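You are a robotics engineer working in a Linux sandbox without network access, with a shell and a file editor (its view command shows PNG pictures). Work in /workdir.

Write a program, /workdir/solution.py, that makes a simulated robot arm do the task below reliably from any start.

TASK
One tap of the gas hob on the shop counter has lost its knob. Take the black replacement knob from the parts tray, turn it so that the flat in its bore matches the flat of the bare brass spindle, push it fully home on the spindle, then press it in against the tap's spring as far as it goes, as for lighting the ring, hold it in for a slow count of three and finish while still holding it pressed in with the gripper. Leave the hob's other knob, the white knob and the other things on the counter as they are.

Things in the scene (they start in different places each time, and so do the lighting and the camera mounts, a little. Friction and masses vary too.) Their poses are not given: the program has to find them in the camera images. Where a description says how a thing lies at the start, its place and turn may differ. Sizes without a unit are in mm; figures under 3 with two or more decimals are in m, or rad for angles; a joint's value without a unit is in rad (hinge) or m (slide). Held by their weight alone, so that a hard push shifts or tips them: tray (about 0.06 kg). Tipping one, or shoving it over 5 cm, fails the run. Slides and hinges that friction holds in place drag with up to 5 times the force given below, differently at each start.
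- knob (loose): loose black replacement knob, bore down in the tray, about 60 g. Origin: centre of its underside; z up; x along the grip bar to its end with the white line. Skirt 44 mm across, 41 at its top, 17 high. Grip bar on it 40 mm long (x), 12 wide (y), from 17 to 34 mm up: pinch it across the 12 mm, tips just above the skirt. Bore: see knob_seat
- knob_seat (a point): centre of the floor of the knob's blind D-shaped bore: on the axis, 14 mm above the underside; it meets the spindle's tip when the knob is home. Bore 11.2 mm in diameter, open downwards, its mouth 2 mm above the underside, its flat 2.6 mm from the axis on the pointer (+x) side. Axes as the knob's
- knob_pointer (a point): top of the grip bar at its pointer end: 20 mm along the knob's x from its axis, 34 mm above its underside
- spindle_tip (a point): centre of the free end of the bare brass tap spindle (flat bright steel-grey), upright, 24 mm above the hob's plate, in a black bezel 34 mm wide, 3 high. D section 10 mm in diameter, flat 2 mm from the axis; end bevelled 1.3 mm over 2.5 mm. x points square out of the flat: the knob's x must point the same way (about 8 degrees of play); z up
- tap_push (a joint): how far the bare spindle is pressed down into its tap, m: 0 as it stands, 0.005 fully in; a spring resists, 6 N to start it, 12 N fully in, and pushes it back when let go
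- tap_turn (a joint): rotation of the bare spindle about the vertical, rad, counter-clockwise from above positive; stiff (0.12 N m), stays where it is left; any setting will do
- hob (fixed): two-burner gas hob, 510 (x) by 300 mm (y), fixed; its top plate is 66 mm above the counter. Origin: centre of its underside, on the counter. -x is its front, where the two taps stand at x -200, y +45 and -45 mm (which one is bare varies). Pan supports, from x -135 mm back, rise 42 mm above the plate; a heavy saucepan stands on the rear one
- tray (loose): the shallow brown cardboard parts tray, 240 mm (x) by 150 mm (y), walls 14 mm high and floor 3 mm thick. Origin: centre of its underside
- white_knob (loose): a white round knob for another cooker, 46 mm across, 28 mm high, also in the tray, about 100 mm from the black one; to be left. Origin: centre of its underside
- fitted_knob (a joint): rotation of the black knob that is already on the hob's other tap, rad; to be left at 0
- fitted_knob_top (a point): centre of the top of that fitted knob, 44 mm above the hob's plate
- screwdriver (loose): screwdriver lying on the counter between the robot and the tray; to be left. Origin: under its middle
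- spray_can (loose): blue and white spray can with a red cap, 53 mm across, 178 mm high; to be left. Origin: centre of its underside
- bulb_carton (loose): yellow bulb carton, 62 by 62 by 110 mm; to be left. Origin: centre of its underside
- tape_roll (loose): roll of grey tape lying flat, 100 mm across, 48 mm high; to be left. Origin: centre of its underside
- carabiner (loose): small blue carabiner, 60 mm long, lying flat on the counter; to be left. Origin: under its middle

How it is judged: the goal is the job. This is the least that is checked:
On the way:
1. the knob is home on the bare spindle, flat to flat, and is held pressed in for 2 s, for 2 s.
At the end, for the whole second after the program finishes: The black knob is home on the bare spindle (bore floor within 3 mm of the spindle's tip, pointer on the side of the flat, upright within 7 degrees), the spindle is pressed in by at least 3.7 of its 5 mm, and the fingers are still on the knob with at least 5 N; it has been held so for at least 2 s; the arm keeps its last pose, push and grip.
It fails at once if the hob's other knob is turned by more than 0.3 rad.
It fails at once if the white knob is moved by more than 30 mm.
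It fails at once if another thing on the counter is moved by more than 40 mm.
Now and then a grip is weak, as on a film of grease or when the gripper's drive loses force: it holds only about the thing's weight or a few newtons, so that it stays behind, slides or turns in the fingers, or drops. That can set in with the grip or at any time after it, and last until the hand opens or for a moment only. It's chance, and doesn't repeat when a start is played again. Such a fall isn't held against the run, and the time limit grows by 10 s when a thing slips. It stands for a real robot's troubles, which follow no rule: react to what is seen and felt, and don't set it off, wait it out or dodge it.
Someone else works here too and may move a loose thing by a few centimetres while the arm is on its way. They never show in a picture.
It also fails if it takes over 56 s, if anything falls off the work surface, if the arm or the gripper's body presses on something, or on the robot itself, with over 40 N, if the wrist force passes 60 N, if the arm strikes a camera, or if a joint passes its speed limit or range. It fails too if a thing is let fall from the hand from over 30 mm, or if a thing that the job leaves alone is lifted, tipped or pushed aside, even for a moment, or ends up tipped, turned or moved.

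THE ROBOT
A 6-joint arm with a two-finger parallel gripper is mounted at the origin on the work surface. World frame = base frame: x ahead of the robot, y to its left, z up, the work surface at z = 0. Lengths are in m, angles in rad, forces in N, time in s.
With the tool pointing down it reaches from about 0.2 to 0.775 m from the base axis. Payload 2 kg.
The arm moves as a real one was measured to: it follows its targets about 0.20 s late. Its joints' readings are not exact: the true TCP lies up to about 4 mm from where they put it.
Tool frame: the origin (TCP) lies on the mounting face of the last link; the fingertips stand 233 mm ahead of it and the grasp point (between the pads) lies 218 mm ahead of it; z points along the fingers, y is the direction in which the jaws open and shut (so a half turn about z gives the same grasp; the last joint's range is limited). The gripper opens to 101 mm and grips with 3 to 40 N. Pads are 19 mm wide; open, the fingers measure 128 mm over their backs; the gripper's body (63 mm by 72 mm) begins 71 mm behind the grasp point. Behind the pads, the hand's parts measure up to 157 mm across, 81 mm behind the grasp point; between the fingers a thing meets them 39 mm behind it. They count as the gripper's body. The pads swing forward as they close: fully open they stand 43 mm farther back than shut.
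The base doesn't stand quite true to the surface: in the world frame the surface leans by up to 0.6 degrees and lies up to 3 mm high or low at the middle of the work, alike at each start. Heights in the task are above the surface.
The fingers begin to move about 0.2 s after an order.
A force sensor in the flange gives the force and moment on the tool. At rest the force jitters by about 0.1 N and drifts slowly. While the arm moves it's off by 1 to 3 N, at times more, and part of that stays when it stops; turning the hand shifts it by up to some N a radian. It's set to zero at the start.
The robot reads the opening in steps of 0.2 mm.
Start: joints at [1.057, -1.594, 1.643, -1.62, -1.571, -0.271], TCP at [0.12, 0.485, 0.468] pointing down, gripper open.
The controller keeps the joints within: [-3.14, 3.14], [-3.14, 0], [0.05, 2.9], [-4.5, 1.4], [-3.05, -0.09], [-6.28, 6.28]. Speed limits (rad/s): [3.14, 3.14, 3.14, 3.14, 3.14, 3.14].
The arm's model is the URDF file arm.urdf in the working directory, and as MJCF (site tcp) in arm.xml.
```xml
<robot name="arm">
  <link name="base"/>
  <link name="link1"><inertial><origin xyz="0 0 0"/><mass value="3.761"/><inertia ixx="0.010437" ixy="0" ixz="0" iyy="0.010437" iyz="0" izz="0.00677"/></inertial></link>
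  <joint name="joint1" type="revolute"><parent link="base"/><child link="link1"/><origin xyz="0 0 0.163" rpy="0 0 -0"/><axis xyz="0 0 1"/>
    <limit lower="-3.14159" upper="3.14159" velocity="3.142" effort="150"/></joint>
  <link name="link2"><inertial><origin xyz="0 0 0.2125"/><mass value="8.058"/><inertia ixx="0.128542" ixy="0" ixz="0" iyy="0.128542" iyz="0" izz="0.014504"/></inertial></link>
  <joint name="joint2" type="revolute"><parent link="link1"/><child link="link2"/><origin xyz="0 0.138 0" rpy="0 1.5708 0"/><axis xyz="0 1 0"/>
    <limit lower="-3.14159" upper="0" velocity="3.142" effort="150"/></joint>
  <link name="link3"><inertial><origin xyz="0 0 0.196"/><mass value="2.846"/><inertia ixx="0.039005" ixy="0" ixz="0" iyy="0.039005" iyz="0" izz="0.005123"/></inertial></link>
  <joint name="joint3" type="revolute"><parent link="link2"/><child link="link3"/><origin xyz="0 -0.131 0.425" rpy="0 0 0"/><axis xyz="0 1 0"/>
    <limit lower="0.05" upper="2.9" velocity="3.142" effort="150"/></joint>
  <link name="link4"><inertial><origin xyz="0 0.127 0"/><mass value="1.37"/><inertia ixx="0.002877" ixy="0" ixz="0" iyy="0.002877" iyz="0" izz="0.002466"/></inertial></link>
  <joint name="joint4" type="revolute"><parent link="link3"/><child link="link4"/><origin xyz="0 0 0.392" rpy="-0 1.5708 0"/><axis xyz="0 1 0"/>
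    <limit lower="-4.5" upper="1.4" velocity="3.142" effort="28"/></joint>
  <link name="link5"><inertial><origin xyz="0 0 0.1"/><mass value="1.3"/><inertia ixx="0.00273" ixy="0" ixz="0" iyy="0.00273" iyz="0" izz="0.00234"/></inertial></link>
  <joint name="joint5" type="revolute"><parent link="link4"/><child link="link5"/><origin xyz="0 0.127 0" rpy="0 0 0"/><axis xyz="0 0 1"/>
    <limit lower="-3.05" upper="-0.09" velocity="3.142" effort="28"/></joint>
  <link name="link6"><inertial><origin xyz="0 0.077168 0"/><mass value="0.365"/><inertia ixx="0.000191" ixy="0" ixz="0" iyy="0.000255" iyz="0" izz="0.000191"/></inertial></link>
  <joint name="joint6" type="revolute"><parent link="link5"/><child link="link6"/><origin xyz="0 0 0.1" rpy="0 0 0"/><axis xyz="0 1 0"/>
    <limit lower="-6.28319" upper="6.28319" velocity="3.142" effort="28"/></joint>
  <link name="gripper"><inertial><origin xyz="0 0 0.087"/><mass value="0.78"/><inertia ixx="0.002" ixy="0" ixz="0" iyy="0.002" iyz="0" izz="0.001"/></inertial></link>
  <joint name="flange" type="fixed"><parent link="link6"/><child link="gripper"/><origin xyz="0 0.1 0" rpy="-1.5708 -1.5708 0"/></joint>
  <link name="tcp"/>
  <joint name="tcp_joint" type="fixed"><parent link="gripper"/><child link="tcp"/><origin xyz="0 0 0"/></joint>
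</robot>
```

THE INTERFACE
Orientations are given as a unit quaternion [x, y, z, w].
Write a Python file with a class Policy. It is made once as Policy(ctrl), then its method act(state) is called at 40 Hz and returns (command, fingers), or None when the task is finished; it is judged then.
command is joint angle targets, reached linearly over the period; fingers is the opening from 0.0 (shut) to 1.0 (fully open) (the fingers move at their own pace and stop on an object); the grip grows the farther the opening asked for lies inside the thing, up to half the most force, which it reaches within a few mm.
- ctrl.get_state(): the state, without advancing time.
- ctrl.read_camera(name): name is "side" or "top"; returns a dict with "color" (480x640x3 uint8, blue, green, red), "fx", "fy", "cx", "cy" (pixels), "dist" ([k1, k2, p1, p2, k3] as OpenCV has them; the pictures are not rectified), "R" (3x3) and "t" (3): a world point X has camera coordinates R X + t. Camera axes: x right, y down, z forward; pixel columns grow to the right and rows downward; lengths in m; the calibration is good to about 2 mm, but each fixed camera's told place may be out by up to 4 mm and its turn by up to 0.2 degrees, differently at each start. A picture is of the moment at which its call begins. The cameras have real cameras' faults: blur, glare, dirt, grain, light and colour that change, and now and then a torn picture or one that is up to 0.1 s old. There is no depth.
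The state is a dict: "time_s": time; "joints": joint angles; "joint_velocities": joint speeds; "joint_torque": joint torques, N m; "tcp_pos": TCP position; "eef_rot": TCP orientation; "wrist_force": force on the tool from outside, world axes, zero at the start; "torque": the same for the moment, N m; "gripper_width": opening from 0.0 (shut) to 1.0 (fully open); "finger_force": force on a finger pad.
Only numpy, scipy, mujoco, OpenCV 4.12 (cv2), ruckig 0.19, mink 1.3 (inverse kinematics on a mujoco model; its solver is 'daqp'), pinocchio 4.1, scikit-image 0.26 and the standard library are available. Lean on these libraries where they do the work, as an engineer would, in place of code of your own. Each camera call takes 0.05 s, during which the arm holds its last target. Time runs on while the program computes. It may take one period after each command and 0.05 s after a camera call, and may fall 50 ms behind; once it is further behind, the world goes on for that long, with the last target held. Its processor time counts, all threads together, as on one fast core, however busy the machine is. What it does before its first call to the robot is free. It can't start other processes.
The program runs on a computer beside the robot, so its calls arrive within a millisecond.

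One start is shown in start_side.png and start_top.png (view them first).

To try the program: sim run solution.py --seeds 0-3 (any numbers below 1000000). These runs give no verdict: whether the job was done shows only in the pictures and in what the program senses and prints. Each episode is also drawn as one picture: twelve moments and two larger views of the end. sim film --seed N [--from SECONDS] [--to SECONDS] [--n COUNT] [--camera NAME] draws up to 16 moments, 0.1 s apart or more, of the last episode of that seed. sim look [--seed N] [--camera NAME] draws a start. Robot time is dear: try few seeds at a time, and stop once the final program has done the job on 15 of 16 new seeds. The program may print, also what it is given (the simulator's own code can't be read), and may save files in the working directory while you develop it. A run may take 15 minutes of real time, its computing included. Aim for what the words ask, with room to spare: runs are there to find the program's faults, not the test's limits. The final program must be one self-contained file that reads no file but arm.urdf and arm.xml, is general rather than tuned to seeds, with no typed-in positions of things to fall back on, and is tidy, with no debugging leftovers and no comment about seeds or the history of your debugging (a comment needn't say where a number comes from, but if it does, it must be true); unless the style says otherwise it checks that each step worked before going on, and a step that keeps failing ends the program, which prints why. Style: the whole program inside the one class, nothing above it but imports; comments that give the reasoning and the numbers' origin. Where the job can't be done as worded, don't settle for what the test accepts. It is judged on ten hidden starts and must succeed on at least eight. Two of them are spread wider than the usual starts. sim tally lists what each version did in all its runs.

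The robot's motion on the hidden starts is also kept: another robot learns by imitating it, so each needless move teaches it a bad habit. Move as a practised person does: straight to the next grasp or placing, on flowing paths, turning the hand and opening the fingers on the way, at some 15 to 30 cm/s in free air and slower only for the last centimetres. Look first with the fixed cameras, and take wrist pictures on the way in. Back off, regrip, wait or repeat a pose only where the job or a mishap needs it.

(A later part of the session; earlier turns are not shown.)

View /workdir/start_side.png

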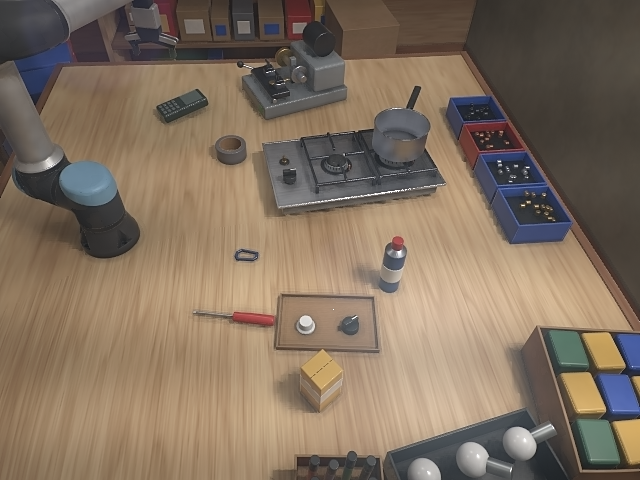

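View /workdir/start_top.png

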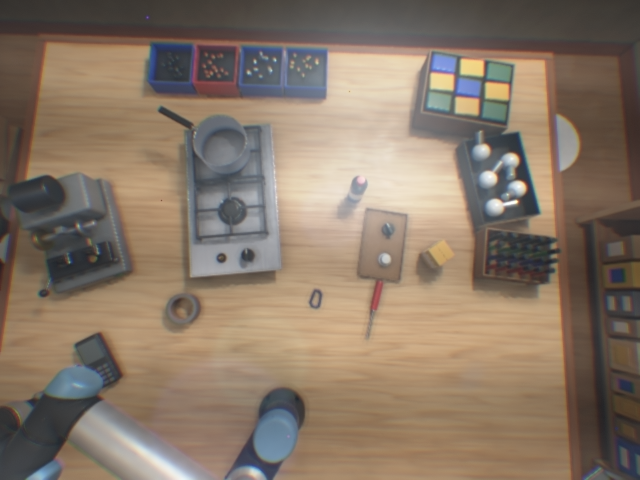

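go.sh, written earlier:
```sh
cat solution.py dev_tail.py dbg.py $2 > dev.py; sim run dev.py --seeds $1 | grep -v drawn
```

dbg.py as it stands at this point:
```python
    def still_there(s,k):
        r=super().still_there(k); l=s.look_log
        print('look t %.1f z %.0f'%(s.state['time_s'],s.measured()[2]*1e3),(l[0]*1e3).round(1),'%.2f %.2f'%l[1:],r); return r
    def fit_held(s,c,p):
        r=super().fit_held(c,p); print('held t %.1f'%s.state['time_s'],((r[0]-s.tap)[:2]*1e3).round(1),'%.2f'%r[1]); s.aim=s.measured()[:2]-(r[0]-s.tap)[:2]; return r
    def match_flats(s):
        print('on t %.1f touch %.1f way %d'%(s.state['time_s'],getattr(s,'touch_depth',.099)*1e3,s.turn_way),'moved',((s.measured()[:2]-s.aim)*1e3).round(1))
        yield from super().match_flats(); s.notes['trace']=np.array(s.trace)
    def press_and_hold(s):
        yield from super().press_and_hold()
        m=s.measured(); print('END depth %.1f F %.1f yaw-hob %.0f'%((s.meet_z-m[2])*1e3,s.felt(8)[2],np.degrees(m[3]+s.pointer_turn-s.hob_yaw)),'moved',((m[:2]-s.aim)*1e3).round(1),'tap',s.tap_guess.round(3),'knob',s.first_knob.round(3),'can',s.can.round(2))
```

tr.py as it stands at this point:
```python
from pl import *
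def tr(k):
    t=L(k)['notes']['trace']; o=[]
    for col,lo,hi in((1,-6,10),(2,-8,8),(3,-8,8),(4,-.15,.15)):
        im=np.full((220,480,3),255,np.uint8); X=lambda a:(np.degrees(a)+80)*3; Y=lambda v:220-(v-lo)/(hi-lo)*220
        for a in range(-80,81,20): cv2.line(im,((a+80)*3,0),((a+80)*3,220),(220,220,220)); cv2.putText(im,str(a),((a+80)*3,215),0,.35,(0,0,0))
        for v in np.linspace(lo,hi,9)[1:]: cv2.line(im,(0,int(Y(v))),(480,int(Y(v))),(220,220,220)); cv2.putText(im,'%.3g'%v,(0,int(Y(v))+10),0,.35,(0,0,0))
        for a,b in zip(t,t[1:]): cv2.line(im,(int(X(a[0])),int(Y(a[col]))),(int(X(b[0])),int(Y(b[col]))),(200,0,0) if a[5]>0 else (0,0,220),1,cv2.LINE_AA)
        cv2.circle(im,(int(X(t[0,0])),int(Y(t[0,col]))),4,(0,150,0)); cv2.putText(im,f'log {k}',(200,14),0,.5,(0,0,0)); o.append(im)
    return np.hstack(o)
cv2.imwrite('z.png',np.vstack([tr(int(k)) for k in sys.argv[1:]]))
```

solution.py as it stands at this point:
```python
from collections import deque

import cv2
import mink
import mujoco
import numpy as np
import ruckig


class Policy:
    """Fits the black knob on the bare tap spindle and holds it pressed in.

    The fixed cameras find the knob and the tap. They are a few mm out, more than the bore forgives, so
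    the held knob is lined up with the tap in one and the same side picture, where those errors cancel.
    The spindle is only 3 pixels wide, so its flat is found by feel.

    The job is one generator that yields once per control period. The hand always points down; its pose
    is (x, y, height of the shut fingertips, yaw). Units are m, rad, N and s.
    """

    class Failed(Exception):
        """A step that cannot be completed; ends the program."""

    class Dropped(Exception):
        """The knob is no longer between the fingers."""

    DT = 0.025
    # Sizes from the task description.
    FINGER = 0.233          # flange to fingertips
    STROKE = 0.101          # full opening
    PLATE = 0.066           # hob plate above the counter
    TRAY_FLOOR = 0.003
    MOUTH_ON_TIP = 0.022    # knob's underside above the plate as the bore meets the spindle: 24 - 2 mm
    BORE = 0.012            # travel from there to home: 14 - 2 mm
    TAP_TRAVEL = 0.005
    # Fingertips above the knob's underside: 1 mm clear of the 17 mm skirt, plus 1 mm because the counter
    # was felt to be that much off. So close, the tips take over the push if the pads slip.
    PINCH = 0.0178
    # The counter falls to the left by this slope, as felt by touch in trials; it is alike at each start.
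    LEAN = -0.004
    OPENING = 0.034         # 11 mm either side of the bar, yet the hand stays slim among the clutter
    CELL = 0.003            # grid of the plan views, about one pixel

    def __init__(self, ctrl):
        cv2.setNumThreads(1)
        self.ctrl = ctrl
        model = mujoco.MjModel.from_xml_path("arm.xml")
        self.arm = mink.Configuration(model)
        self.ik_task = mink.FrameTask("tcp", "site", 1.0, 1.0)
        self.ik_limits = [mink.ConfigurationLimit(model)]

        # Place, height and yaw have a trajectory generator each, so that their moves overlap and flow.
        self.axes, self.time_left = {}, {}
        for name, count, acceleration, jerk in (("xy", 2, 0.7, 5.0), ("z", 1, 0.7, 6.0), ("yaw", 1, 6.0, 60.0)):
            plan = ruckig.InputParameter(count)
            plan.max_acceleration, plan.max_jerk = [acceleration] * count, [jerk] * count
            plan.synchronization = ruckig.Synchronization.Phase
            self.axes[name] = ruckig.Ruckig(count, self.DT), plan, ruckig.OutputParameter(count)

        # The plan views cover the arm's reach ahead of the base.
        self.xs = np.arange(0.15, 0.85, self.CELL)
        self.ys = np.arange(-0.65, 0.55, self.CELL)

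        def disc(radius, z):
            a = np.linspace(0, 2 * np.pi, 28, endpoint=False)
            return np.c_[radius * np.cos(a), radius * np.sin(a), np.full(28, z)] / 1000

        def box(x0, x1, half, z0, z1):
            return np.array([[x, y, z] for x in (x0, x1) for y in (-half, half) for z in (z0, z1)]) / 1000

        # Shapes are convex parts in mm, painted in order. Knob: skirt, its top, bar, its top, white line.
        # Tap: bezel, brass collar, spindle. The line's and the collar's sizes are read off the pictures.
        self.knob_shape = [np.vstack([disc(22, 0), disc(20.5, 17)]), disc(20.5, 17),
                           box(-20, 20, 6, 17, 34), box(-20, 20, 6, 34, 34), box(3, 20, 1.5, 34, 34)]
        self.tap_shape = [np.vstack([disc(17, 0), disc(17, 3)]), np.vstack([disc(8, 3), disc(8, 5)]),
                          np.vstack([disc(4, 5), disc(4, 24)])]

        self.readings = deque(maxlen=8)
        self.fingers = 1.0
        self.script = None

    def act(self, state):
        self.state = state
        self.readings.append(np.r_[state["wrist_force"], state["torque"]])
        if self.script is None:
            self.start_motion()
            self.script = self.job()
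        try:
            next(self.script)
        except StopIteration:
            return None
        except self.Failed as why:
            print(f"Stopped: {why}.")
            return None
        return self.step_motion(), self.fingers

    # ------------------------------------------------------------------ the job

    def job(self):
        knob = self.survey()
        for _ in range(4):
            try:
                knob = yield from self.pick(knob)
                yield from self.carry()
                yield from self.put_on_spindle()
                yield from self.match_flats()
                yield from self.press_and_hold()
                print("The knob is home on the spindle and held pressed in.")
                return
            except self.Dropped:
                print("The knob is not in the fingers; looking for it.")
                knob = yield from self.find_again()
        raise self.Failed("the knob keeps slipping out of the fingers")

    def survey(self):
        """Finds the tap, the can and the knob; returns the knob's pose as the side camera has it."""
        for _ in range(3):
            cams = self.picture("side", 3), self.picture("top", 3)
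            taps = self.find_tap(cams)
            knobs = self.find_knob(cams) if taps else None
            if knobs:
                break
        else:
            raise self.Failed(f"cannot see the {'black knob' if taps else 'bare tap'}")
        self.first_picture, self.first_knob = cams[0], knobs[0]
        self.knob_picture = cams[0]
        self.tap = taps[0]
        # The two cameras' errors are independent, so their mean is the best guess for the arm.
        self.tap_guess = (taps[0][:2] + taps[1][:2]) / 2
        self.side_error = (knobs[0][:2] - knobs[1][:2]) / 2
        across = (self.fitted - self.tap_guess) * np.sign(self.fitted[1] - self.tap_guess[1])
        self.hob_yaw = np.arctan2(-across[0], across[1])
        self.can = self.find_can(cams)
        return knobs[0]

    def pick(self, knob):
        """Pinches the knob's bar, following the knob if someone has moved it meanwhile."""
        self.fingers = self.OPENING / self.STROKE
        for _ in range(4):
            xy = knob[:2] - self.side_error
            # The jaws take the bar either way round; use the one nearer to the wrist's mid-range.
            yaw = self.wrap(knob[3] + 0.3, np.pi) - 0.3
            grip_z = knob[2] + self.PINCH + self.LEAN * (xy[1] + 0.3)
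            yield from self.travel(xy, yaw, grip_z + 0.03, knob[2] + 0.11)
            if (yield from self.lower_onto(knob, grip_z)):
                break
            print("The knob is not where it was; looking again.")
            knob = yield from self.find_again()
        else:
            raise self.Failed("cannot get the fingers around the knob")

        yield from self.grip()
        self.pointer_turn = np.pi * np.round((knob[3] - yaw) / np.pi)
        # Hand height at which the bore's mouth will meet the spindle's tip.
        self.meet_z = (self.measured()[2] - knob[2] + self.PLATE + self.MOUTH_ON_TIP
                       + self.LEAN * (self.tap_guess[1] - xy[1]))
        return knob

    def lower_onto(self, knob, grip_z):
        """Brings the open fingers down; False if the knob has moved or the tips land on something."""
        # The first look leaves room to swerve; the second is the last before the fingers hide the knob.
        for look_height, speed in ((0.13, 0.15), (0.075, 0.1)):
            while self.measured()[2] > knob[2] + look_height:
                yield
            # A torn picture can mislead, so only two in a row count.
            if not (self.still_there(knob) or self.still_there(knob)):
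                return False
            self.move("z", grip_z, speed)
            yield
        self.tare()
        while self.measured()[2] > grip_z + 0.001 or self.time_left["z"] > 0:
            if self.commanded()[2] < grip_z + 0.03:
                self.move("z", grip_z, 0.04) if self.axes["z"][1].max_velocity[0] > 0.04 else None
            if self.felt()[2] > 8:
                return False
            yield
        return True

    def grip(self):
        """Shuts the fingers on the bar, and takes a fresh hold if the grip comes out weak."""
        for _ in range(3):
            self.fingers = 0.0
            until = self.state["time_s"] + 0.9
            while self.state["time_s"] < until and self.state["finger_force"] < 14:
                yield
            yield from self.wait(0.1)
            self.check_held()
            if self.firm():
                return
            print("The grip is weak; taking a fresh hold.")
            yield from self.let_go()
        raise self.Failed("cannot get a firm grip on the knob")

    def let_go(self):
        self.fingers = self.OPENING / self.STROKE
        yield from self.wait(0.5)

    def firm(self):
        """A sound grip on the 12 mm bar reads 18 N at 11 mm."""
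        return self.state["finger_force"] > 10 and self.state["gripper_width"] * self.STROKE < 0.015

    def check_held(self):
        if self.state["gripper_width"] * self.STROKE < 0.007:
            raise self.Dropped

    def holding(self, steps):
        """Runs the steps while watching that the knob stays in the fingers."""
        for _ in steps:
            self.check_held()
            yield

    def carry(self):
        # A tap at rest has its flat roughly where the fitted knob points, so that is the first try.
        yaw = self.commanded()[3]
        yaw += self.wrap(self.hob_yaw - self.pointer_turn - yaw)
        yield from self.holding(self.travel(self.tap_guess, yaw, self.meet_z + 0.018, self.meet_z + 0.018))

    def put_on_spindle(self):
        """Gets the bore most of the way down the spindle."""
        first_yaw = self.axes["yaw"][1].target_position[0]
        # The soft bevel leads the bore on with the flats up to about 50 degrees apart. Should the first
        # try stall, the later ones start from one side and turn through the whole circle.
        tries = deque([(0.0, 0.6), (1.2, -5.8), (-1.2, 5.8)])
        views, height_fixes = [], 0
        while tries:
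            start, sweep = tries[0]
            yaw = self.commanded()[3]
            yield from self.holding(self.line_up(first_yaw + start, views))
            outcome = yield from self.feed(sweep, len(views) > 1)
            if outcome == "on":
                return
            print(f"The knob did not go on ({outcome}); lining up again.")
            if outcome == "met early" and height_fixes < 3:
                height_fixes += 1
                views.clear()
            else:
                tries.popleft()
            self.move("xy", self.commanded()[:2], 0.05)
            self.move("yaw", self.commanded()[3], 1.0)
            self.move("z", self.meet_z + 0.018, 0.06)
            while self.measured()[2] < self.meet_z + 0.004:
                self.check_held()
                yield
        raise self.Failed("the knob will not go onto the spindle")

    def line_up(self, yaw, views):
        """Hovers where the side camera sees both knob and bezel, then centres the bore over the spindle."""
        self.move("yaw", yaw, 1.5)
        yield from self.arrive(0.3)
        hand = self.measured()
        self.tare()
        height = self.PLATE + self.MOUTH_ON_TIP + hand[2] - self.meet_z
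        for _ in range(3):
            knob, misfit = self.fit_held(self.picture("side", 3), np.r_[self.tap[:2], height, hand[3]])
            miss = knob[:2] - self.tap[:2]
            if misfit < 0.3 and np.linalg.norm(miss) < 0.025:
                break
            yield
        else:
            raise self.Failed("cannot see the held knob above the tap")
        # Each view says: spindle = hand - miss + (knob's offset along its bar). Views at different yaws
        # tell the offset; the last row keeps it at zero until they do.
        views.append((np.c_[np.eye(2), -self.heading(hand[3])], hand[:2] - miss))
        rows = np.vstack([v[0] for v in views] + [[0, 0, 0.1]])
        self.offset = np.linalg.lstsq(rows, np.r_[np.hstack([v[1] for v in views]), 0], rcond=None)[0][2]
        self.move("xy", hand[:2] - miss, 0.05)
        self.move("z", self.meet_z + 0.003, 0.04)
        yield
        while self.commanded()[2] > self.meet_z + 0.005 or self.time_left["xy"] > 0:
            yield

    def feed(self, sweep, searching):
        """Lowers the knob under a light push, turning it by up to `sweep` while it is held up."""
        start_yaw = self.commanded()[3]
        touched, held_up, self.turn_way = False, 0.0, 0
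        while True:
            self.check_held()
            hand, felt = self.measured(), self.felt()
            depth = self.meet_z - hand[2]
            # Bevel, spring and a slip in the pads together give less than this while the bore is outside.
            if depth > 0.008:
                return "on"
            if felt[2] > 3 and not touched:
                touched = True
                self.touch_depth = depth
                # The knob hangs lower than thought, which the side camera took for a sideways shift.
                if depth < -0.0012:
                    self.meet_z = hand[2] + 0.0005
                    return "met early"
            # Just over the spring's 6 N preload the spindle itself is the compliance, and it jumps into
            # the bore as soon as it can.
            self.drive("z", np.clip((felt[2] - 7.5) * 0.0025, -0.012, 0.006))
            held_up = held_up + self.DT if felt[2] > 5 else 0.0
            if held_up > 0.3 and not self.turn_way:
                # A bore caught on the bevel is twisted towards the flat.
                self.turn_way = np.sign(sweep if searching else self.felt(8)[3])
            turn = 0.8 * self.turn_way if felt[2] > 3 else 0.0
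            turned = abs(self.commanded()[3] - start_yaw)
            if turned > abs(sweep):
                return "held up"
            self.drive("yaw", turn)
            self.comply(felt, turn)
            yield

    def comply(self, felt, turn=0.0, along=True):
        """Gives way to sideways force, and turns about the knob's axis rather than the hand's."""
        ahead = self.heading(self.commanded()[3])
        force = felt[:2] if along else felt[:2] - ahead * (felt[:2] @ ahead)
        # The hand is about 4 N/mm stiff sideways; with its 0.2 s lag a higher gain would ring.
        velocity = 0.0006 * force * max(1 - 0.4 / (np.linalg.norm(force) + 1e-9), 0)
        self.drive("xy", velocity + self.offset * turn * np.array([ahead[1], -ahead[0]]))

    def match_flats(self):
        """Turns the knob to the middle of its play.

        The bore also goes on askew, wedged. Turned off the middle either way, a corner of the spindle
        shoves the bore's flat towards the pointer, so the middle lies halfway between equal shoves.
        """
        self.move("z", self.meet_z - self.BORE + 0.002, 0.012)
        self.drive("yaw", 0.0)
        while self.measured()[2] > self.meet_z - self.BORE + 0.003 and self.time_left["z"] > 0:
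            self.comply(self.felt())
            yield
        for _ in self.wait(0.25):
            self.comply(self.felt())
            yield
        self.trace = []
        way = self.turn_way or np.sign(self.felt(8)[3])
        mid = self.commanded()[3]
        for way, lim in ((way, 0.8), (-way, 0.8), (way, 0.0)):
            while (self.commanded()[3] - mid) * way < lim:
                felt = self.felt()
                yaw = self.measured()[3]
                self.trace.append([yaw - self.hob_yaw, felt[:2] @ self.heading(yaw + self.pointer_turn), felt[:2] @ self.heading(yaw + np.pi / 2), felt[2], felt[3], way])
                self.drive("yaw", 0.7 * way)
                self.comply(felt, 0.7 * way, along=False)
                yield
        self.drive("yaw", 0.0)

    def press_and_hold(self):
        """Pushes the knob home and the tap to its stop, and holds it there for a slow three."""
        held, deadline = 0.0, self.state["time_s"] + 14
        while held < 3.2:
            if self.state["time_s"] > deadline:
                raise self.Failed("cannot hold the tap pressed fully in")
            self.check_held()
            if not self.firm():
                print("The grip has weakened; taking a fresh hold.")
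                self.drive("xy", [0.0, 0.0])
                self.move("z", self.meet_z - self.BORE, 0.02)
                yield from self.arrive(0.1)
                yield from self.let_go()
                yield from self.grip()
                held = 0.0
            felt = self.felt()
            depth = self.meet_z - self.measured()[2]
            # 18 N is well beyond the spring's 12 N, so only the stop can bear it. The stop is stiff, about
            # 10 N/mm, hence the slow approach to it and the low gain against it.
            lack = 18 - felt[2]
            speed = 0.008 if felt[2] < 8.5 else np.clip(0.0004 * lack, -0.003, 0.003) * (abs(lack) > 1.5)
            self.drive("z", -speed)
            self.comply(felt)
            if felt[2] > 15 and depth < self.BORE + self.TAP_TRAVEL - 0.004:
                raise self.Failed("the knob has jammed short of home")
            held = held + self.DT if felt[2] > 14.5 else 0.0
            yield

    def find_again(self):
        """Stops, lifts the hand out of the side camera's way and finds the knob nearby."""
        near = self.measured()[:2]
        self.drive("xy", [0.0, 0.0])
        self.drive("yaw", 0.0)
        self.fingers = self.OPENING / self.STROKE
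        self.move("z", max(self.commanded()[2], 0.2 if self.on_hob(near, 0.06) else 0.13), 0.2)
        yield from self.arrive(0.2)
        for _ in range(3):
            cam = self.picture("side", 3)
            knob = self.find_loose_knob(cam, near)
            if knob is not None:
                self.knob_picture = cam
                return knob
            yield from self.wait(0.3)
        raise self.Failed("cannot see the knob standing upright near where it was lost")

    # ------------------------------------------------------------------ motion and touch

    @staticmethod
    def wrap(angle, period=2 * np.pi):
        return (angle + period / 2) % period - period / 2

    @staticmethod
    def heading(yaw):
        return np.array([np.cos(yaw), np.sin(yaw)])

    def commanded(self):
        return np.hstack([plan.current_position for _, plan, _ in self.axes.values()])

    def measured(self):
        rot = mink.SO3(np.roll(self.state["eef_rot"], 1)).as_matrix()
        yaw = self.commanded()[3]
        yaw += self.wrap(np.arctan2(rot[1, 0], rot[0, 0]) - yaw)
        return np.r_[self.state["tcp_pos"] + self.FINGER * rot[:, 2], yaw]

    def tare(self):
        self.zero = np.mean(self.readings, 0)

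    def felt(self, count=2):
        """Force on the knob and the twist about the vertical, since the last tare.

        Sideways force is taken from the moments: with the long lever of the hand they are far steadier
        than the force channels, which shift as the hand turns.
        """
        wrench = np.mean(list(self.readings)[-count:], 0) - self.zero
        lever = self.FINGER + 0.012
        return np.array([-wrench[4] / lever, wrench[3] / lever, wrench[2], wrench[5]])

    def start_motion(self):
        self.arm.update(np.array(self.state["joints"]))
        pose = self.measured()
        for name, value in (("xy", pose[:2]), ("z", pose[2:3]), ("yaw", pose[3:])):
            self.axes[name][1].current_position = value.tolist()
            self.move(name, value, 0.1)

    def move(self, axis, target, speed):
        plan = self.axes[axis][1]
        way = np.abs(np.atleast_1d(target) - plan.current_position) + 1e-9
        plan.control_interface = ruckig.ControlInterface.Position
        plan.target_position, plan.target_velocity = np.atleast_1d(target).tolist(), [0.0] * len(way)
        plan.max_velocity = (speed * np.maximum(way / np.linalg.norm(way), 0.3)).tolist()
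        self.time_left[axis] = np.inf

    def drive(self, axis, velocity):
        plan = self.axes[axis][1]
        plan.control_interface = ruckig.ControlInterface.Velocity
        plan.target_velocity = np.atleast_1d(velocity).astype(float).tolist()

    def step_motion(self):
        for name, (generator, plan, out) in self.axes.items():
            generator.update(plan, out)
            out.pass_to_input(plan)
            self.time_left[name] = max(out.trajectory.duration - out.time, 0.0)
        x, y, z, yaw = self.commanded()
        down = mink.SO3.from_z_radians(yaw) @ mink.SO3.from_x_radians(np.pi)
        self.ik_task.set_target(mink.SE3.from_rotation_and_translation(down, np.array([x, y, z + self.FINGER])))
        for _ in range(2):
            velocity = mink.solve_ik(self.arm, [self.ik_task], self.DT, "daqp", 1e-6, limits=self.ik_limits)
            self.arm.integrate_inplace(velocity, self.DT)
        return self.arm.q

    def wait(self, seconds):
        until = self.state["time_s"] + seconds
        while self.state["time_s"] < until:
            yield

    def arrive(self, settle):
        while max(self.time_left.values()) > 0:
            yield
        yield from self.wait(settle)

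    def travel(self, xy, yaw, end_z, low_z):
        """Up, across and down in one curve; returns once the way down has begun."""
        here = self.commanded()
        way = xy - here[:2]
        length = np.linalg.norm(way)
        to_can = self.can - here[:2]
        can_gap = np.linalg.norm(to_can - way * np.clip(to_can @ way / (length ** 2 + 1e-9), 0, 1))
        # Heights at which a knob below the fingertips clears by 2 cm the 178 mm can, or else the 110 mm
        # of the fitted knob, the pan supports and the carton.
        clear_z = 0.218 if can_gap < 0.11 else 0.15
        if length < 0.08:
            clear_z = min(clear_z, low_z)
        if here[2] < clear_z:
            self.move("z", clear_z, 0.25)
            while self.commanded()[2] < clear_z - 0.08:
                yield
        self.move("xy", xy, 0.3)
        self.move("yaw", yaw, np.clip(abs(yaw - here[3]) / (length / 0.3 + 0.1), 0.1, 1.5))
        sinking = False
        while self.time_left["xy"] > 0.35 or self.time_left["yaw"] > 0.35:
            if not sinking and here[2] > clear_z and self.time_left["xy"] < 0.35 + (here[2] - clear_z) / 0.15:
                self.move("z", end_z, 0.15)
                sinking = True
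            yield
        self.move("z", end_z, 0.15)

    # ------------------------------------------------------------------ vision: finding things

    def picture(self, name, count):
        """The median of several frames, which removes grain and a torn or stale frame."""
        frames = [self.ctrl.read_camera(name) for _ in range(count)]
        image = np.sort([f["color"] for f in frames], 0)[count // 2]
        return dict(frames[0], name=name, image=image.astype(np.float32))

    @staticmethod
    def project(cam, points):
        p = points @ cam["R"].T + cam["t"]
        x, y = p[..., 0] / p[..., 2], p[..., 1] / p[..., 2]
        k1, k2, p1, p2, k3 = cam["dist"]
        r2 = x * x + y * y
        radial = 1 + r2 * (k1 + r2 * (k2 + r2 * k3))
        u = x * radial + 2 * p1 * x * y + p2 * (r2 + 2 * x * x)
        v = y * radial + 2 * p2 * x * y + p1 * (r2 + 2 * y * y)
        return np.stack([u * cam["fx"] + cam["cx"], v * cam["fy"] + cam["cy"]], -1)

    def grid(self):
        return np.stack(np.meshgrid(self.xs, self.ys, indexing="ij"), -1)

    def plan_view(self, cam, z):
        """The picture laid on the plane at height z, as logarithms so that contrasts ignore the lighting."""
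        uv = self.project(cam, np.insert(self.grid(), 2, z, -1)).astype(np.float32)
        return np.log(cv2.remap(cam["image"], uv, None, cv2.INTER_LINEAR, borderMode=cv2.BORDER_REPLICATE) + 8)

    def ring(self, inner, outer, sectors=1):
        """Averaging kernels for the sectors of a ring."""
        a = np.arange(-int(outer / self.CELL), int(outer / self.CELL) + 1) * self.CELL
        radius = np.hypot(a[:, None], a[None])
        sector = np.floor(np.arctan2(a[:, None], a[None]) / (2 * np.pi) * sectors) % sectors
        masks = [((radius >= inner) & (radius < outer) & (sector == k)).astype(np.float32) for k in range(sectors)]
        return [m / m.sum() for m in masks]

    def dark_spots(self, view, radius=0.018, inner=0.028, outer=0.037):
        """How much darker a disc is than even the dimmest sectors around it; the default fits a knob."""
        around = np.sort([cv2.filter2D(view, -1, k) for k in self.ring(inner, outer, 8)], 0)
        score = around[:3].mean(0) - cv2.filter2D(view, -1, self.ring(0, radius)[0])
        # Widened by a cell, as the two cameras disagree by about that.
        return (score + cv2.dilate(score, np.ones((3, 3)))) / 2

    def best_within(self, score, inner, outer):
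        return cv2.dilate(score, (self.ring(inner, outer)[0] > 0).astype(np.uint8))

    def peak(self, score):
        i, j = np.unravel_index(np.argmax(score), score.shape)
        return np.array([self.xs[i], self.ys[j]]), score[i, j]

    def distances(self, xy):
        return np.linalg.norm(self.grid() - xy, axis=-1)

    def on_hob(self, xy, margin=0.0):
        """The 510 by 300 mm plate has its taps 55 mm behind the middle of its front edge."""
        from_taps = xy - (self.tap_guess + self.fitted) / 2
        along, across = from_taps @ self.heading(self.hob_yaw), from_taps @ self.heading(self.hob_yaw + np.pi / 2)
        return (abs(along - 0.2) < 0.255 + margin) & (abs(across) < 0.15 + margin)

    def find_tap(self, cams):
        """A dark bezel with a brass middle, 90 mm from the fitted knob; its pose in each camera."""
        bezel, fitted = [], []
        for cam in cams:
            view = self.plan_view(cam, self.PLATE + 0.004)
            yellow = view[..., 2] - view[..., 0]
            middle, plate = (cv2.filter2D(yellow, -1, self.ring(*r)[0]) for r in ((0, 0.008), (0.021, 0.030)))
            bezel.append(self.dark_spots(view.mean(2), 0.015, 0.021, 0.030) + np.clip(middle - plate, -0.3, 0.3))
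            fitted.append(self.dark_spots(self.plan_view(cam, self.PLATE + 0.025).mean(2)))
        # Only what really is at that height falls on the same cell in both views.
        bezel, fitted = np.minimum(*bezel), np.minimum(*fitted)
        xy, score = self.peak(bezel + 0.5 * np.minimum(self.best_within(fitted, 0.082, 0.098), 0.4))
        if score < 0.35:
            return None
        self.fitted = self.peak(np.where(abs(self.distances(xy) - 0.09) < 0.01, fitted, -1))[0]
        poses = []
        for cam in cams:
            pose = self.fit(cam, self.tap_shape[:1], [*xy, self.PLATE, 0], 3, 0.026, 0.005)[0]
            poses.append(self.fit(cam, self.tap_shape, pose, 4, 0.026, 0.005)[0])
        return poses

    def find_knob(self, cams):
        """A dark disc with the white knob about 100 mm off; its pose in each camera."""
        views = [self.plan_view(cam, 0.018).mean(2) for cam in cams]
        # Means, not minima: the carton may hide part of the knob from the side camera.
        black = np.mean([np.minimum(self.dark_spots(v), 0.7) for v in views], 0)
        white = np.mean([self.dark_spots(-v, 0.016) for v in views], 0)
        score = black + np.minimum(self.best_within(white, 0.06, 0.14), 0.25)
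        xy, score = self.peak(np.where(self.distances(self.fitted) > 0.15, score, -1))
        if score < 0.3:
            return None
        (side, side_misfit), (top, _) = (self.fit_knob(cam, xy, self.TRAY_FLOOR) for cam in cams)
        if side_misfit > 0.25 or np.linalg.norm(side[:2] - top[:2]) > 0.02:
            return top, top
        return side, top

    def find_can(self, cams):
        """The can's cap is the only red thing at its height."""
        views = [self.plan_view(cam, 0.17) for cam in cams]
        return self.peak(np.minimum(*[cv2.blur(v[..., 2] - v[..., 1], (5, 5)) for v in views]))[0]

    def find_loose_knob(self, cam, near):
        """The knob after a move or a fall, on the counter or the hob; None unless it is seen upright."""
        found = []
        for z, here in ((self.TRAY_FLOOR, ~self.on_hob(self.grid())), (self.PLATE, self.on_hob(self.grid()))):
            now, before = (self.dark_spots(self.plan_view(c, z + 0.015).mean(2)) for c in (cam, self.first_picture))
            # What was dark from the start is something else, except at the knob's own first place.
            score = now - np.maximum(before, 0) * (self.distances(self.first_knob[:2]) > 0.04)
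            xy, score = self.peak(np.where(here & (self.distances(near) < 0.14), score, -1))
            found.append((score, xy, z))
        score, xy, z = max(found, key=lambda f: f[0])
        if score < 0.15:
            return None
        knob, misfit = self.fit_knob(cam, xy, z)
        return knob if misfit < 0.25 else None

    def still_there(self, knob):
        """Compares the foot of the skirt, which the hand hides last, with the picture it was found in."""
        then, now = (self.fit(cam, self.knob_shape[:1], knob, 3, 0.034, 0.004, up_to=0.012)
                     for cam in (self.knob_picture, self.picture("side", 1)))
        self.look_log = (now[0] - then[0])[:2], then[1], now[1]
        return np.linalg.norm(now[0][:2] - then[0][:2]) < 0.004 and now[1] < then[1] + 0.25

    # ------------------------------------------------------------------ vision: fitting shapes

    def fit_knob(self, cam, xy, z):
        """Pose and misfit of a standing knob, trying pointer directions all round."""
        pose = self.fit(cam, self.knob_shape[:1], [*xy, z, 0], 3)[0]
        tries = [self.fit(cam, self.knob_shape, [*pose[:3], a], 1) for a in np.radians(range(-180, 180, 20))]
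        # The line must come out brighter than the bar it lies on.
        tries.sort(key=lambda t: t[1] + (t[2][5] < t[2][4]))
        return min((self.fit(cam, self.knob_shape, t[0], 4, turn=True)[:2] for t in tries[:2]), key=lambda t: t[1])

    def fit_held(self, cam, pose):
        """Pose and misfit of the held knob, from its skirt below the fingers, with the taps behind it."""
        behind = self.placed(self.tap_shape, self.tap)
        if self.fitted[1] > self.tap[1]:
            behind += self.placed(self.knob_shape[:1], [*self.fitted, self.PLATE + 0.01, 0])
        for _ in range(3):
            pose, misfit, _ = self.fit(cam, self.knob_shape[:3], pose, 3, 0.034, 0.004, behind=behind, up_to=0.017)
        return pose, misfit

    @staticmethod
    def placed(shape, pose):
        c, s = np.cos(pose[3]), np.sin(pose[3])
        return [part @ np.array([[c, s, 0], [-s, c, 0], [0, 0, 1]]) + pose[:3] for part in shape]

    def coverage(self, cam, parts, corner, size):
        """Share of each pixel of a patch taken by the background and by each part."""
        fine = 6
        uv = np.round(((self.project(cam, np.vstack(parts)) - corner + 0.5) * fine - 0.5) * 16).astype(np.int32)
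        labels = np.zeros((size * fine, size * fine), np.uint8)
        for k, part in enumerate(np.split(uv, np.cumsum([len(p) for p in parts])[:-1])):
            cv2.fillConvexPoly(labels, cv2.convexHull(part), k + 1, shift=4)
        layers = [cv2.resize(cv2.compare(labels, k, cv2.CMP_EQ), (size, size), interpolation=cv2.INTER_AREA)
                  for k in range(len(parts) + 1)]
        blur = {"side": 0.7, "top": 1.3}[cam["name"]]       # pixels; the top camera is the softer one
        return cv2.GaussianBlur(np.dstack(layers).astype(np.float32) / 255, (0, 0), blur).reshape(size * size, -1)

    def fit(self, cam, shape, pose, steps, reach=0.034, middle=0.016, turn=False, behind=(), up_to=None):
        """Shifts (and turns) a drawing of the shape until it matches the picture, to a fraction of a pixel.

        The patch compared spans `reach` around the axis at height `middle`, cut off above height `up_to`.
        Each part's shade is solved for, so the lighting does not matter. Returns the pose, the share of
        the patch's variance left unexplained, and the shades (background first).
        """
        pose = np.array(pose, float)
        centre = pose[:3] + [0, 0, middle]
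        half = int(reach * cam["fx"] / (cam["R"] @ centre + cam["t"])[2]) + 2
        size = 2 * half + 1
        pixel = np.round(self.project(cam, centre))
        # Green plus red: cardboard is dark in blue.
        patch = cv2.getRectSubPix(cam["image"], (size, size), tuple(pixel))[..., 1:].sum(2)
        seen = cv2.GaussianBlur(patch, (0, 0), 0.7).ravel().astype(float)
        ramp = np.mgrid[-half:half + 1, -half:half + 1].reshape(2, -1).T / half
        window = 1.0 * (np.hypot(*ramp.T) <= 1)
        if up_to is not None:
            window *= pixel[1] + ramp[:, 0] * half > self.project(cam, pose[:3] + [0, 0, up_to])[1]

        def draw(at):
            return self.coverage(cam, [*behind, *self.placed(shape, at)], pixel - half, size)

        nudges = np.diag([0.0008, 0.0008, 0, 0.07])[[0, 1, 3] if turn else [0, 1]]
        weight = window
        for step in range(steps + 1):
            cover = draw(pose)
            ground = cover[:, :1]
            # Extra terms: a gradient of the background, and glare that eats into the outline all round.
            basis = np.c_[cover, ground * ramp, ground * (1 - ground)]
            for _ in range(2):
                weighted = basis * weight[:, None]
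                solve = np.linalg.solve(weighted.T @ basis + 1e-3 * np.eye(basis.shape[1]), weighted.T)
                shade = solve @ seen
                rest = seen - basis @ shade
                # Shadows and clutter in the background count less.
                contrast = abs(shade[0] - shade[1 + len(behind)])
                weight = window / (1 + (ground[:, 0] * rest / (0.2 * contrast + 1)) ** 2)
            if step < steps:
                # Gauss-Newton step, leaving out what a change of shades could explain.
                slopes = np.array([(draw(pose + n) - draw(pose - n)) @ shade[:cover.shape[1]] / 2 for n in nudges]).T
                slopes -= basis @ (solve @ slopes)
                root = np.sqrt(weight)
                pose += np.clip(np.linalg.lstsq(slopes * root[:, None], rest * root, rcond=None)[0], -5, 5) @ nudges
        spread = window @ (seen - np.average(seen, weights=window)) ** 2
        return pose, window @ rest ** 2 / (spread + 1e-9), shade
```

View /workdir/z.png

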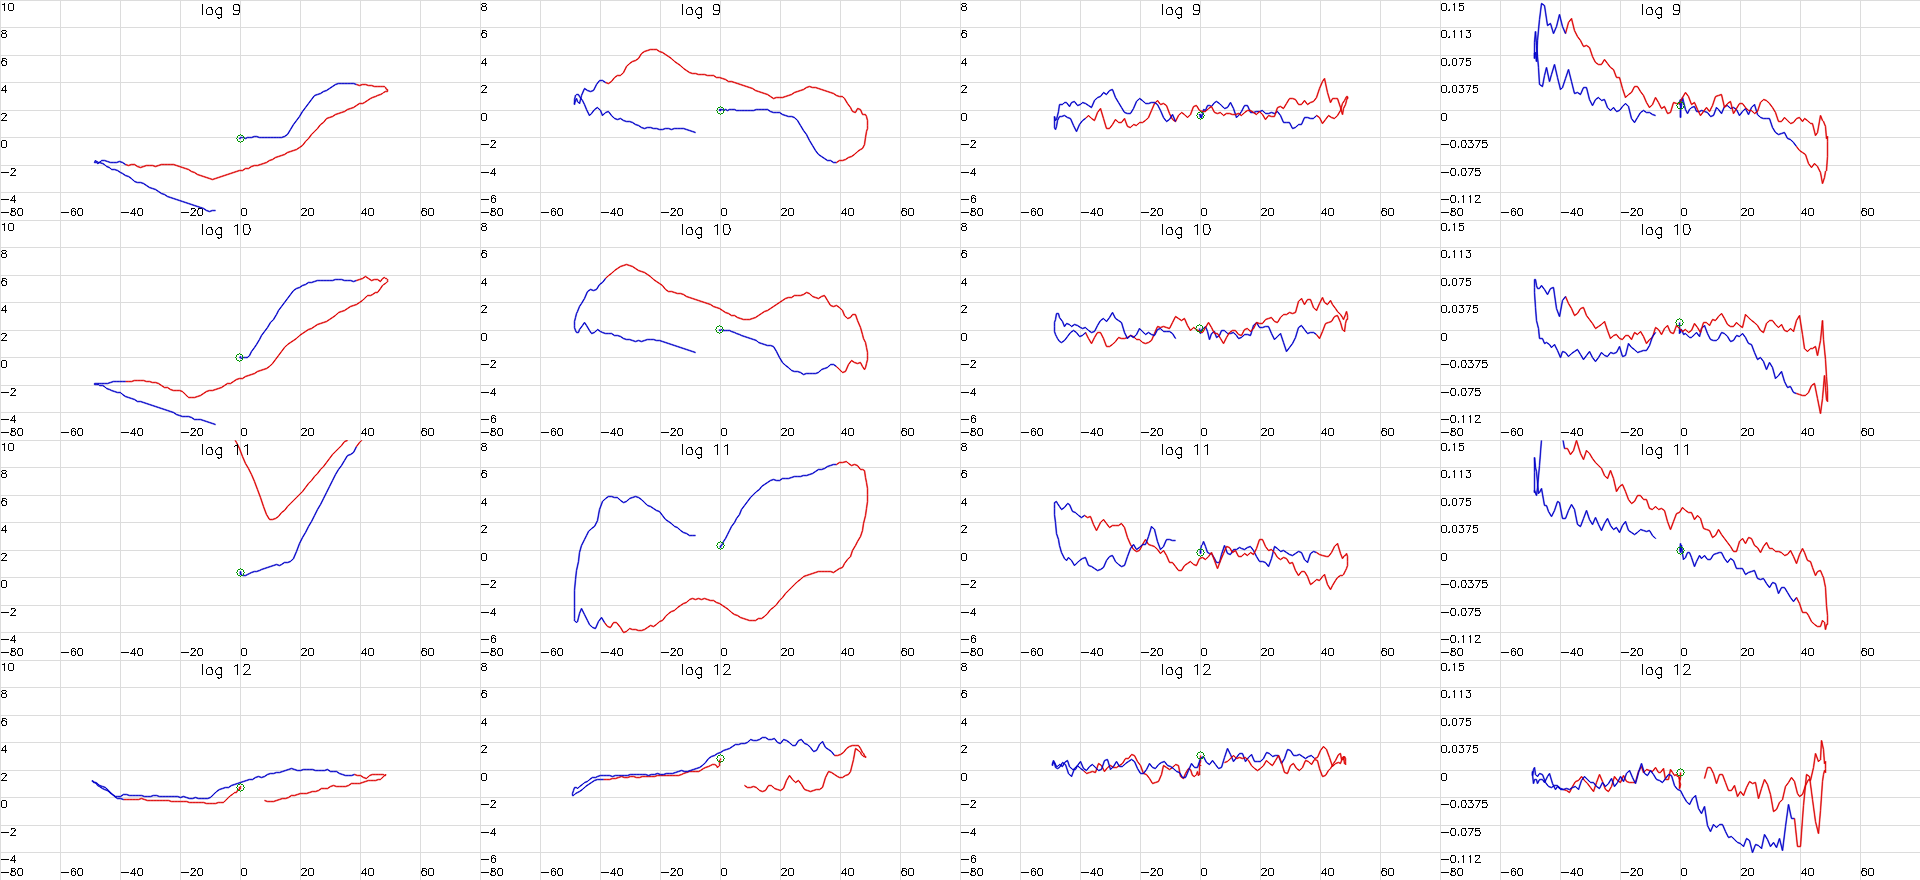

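```bash
cd /workdir; python - <<'E'
s=open('solution.py').read()
def rep(a,b):
    global s
    assert s.count(a)==1,(a,s.count(a)); s=s.replace(a,b)
def between(a,b,new):
    global s
    i=s.index(a); j=s.index(b,i); s=s[:i]+new+s[j:]
between("    # Fingertips above the knob's","    # The counter falls",'''    # Fingertips above the knob's underside. On paper that is the top of the skirt; in trials it left 2 mm,
    # as pads on the bar stand short of shut and the counter lies low. If the pads slip, the tips push.
    PINCH = 0.017
''')
between("    def comply(","    def press_and_hold",'''    def comply(self, felt):
        """Gives way to sideways force."""
        force = felt[:2]
        # The hand is about 4 N/mm stiff sideways; with its 0.2 s lag a higher gain would ring.
        self.drive("xy", 0.0006 * force * max(1 - 0.4 / (np.linalg.norm(force) + 1e-9), 0))

    def match_flats(self):
        """Turns the knob to the middle of its play.

        The bore also goes on askew, wedged. Turned off the middle either way, a corner of the spindle
        shoves the bore's flat towards the pointer, so the middle lies halfway between equal shoves.
        """
        # Just short of home, so that the spring does not load the bore.
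        self.move("z", self.meet_z - self.BORE + 0.002, 0.012)
        self.drive("yaw", 0.0)
        for _ in self.holding(self.arrive_at_height(0.15)):
            self.comply(self.felt())
            yield
        self.drive("xy", [0.0, 0.0])
        self.set_pivot(self.offset)
        way = self.turn_way or np.sign(self.felt(8)[3]) or 1
        for last_leg in (False, True):
            yaws, shoves = yield from self.turn_to_edge(way)
            lowest = np.argmin(shoves)
            as_hard = np.flatnonzero(shoves[:lowest] >= max(shoves[-1], shoves[lowest] + 1))
            if len(as_hard) or last_leg:
                break
            way = -way
        middle = (yaws[as_hard[-1] if len(as_hard) else 0] + yaws[-1]) / 2
        self.move("yaw", middle, 0.9)
        while abs(self.commanded()[3] - middle) > 0.03:
            yield

    def turn_to_edge(self, way):
        """Turns until the play ends; returns the yaws passed and the shove towards the pointer at each."""
        self.drive("yaw", 0.55 * way)
        yaws, shoves = [], []
        while True:
            self.check_held()
            yaw, felt = self.measured()[3], self.felt()
            if yaws and (yaw - yaws[-1]) * way <= 0:        # the lagging hand has yet to come round
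                yaws, shoves = [], []
            yaws.append(yaw)
            shoves.append(felt[:2] @ self.heading(yaw + self.pointer_turn))
            turned = abs(yaw - yaws[0])
            # A greasy bar slides before the shove builds up, but still passes on the twist. Half the
            # tap's 0.12 N m does not turn the tap.
            if shoves[-1] > min(shoves) + 1.3 or (turned > 0.05 and self.felt(6)[3] * way < -0.06):
                return np.array(yaws), np.array(shoves)
            if turned > 1.6:
                raise self.Failed("cannot feel the spindle's flat")
            # Force across the bar means the knob is being swung about the wrong axis: shift the pivot.
            swing = yaw - self.pivot_yaw
            across = felt[:2] @ self.heading(yaw + np.pi / 2)
            self.offset -= 0.0006 * self.DT * across * swing / (swing ** 2 + 0.01)
            yield

''')
rep("self.comply(felt, turn)","self.comply(felt)")
rep('''        self.offset = np.linalg.lstsq(rows, np.r_[np.hstack([v[1] for v in views]), 0], rcond=None)[0][2]
''','''        self.set_pivot(np.linalg.lstsq(rows, np.r_[np.hstack([v[1] for v in views]), 0], rcond=None)[0][2])
''')
rep('''        x, y, z, yaw = self.commanded()
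        down''','''        z, yaw = self.commanded()[2:]
        x, y = self.hand_xy()
        down''')
rep('''    def step_motion(self):''','''    def hand_xy(self):
        """Where the hand must be so that turning leaves the pivot in place."""
        pose = self.commanded()
        return pose[:2] - self.offset * (self.heading(pose[3]) - self.heading(self.pivot_yaw))

    def set_pivot(self, offset):
        """From now on the hand turns about the point this far along the bar: the knob's axis."""
        self.axes["xy"][1].current_position = self.hand_xy().tolist()
        self.offset, self.pivot_yaw = offset, self.commanded()[3]

    def step_motion(self):''')
rep("        self.fingers = 1.0\n","        self.fingers = 1.0\n        self.offset = self.pivot_yaw = 0.0\n")
rep('''        self.drive("xy", [0.0, 0.0])
        self.drive("yaw", 0.0)
        self.fingers''','''        self.set_pivot(0.0)
        self.drive("xy", [0.0, 0.0])
        self.drive("yaw", 0.0)
        self.fingers''')
rep('''    def arrive(self, settle):
        while max(self.time_left.values()) > 0:''','''    def arrive(self, settle, axes=("xy", "z", "yaw")):
        while any(self.time_left[axis] > 0 for axis in axes):''')
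rep("self.arrive_at_height(0.15)",'self.arrive(0.15, ["z"])')
rep('''        plan.target_velocity = np.atleast_1d(velocity).astype(float).tolist()
''','''        plan.target_velocity = np.atleast_1d(velocity).astype(float).tolist()
        self.time_left[axis] = np.inf
''')
rep('''        while self.measured()[2] > grip_z + 0.001 or self.time_left["z"] > 0:
            if self.commanded()[2] < grip_z + 0.03:
                self.move("z", grip_z, 0.04) if self.axes["z"][1].max_velocity[0] > 0.04 else None
            if self.felt()[2] > 8:
                return False
            yield
''','''        # Slowly from the top of the bar on, where a tip could land on it.
        for down_to, speed in ((0.022, 0.1), (0.0, 0.03)):
            self.move("z", grip_z, speed)
            while self.time_left["z"] > 0 and self.commanded()[2] > grip_z + down_to:
                if self.felt()[2] > 6:
                    return False
                yield
''')
rep("            yaw = self.commanded()[3]\n            yield from self.holding(self.line_up","            yield from self.holding(self.line_up")
open('solution.py','w').write(s)
d=open('dbg.py').read()
d=d.replace("yield from super().match_flats(); s.notes['trace']=np.array(s.trace)","""s.trace=[]; s.notes['trace']=s.trace
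        for _ in super().match_flats():
            f=s.felt(); y=s.measured()[3]
            s.trace.append([y+s.pointer_turn-s.hob_yaw,f[:2]@s.heading(y+s.pointer_turn),f[:2]@s.heading(y+np.pi/2),f[2],f[3],s.axes['yaw'][1].current_velocity[0]]); yield
        print('matched t %.1f d %.1f'%(s.state['time_s'],s.offset*1e3))""")
d=d.replace("print('look t","if not r or np.abs(l[0]).max()>.002: print('look t")
open('dbg.py','w').write(d)
E
sed -i "s/t=L(k)\['notes'\]\['trace'\]/t=np.array(L(k)['notes']['trace'])/" tr.py; sh go.sh 0-7; python tr.py $(seq 13 20)
```

View /workdir/z.png

```text
seed 0: ran (10.25 s, 1.65 s of it while the program computed)
  peaks (forces smoothed over 0.04 s; joint_speed as a share of its limit): {'wrist_N': 0.8, 'joint_speed': 0.38}
  printed:
    The knob is not where it was; looking again.
    The knob is not where it was; looking again.
    The knob is not where it was; looking again.
    The knob is not where it was; looking again.
    Stopped: cannot get the fingers around the knob.
    log 14
seed 1: ran (9.86 s, 1.56 s of it while the program computed)
  peaks (forces smoothed over 0.04 s; joint_speed as a share of its limit): {'wrist_N': 0.83, 'joint_speed': 0.29}
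  printed:
    The knob is not where it was; looking again.
    The knob is not where it was; looking again.
    The knob is not where it was; looking again.
    The knob is not where it was; looking again.
    Stopped: cannot get the fingers around the knob.
    log 15
seed 2: ran (8.57 s, 1.37 s of it while the program computed)
  peaks (forces smoothed over 0.04 s; joint_speed as a share of its limit): {'wrist_N': 0.79, 'joint_speed': 0.4}
  printed:
    The knob is not where it was; looking again.
    Stopped: cannot see the knob standing upright near where it was lost.
    log 13
seed 3: ran (13.02 s, 1.62 s of it while the program computed)
  peaks (forces smoothed over 0.04 s; joint_speed as a share of its limit): {'wrist_N': 0.84, 'joint_speed': 0.29}
  printed:
    The knob is not where it was; looking again.
    The knob is not where it was; looking again.
    The knob is not where it was; looking again.
    The knob is not where it was; looking again.
    Stopped: cannot get the fingers around the knob.
    log 16
seed 4: ran (9.93 s, 1.61 s of it while the program computed)
  peaks (forces smoothed over 0.04 s; joint_speed as a share of its limit): {'wrist_N': 0.8, 'joint_speed': 0.34}
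  printed:
    The knob is not where it was; looking again.
    The knob is not where it was; looking again.
    The knob is not where it was; looking again.
    The knob is not where it was; looking again.
    Stopped: cannot get the fingers around the knob.
    log 17
seed 5: ran (10.4 s, 1.57 s of it while the program computed)
  peaks (forces smoothed over 0.04 s; joint_speed as a share of its limit): {'wrist_N': 0.84, 'joint_speed': 0.29}
  printed:
    The knob is not where it was; looking again.
    The knob is not where it was; looking again.
    The knob is not where it was; looking again.
    The knob is not where it was; looking again.
    Stopped: cannot get the fingers around the knob.
    log 18
seed 6: ran (9.24 s, 1.49 s of it while the program computed)
  peaks (forces smoothed over 0.04 s; joint_speed as a share of its limit): {'wrist_N': 0.81, 'joint_speed': 0.32}
  printed:
    The knob is not where it was; looking again.
    The knob is not where it was; looking again.
    The knob is not where it was; looking again.
    The knob is not where it was; looking again.
    Stopped: cannot get the fingers around the knob.
    log 19
seed 7: ran (9.72 s, 1.6 s of it while the program computed)
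  peaks (forces smoothed over 0.04 s; joint_speed as a share of its limit): {'wrist_N': 0.85, 'joint_speed': 0.28}
  printed:
    The knob is not where it was; looking again.
    The knob is not where it was; looking again.
    The knob is not where it was; looking again.
    The knob is not where it was; looking again.
    Stopped: cannot get the fingers around the knob.
    log 20
8 run
Traceback (most recent call last):
  File "/workdir/tr.py", line 11, in <module>
    cv2.imwrite('z.png',np.vstack([tr(int(k)) for k in sys.argv[1:]]))
                                   ~~^^^^^^^^
  File "/workdir/tr.py", line 3, in tr
    t=np.array(L(k)['notes']['trace']); o=[]
               ~~~~~~~~~~~~~^^^^^^^^^
KeyError: 'trace'
```

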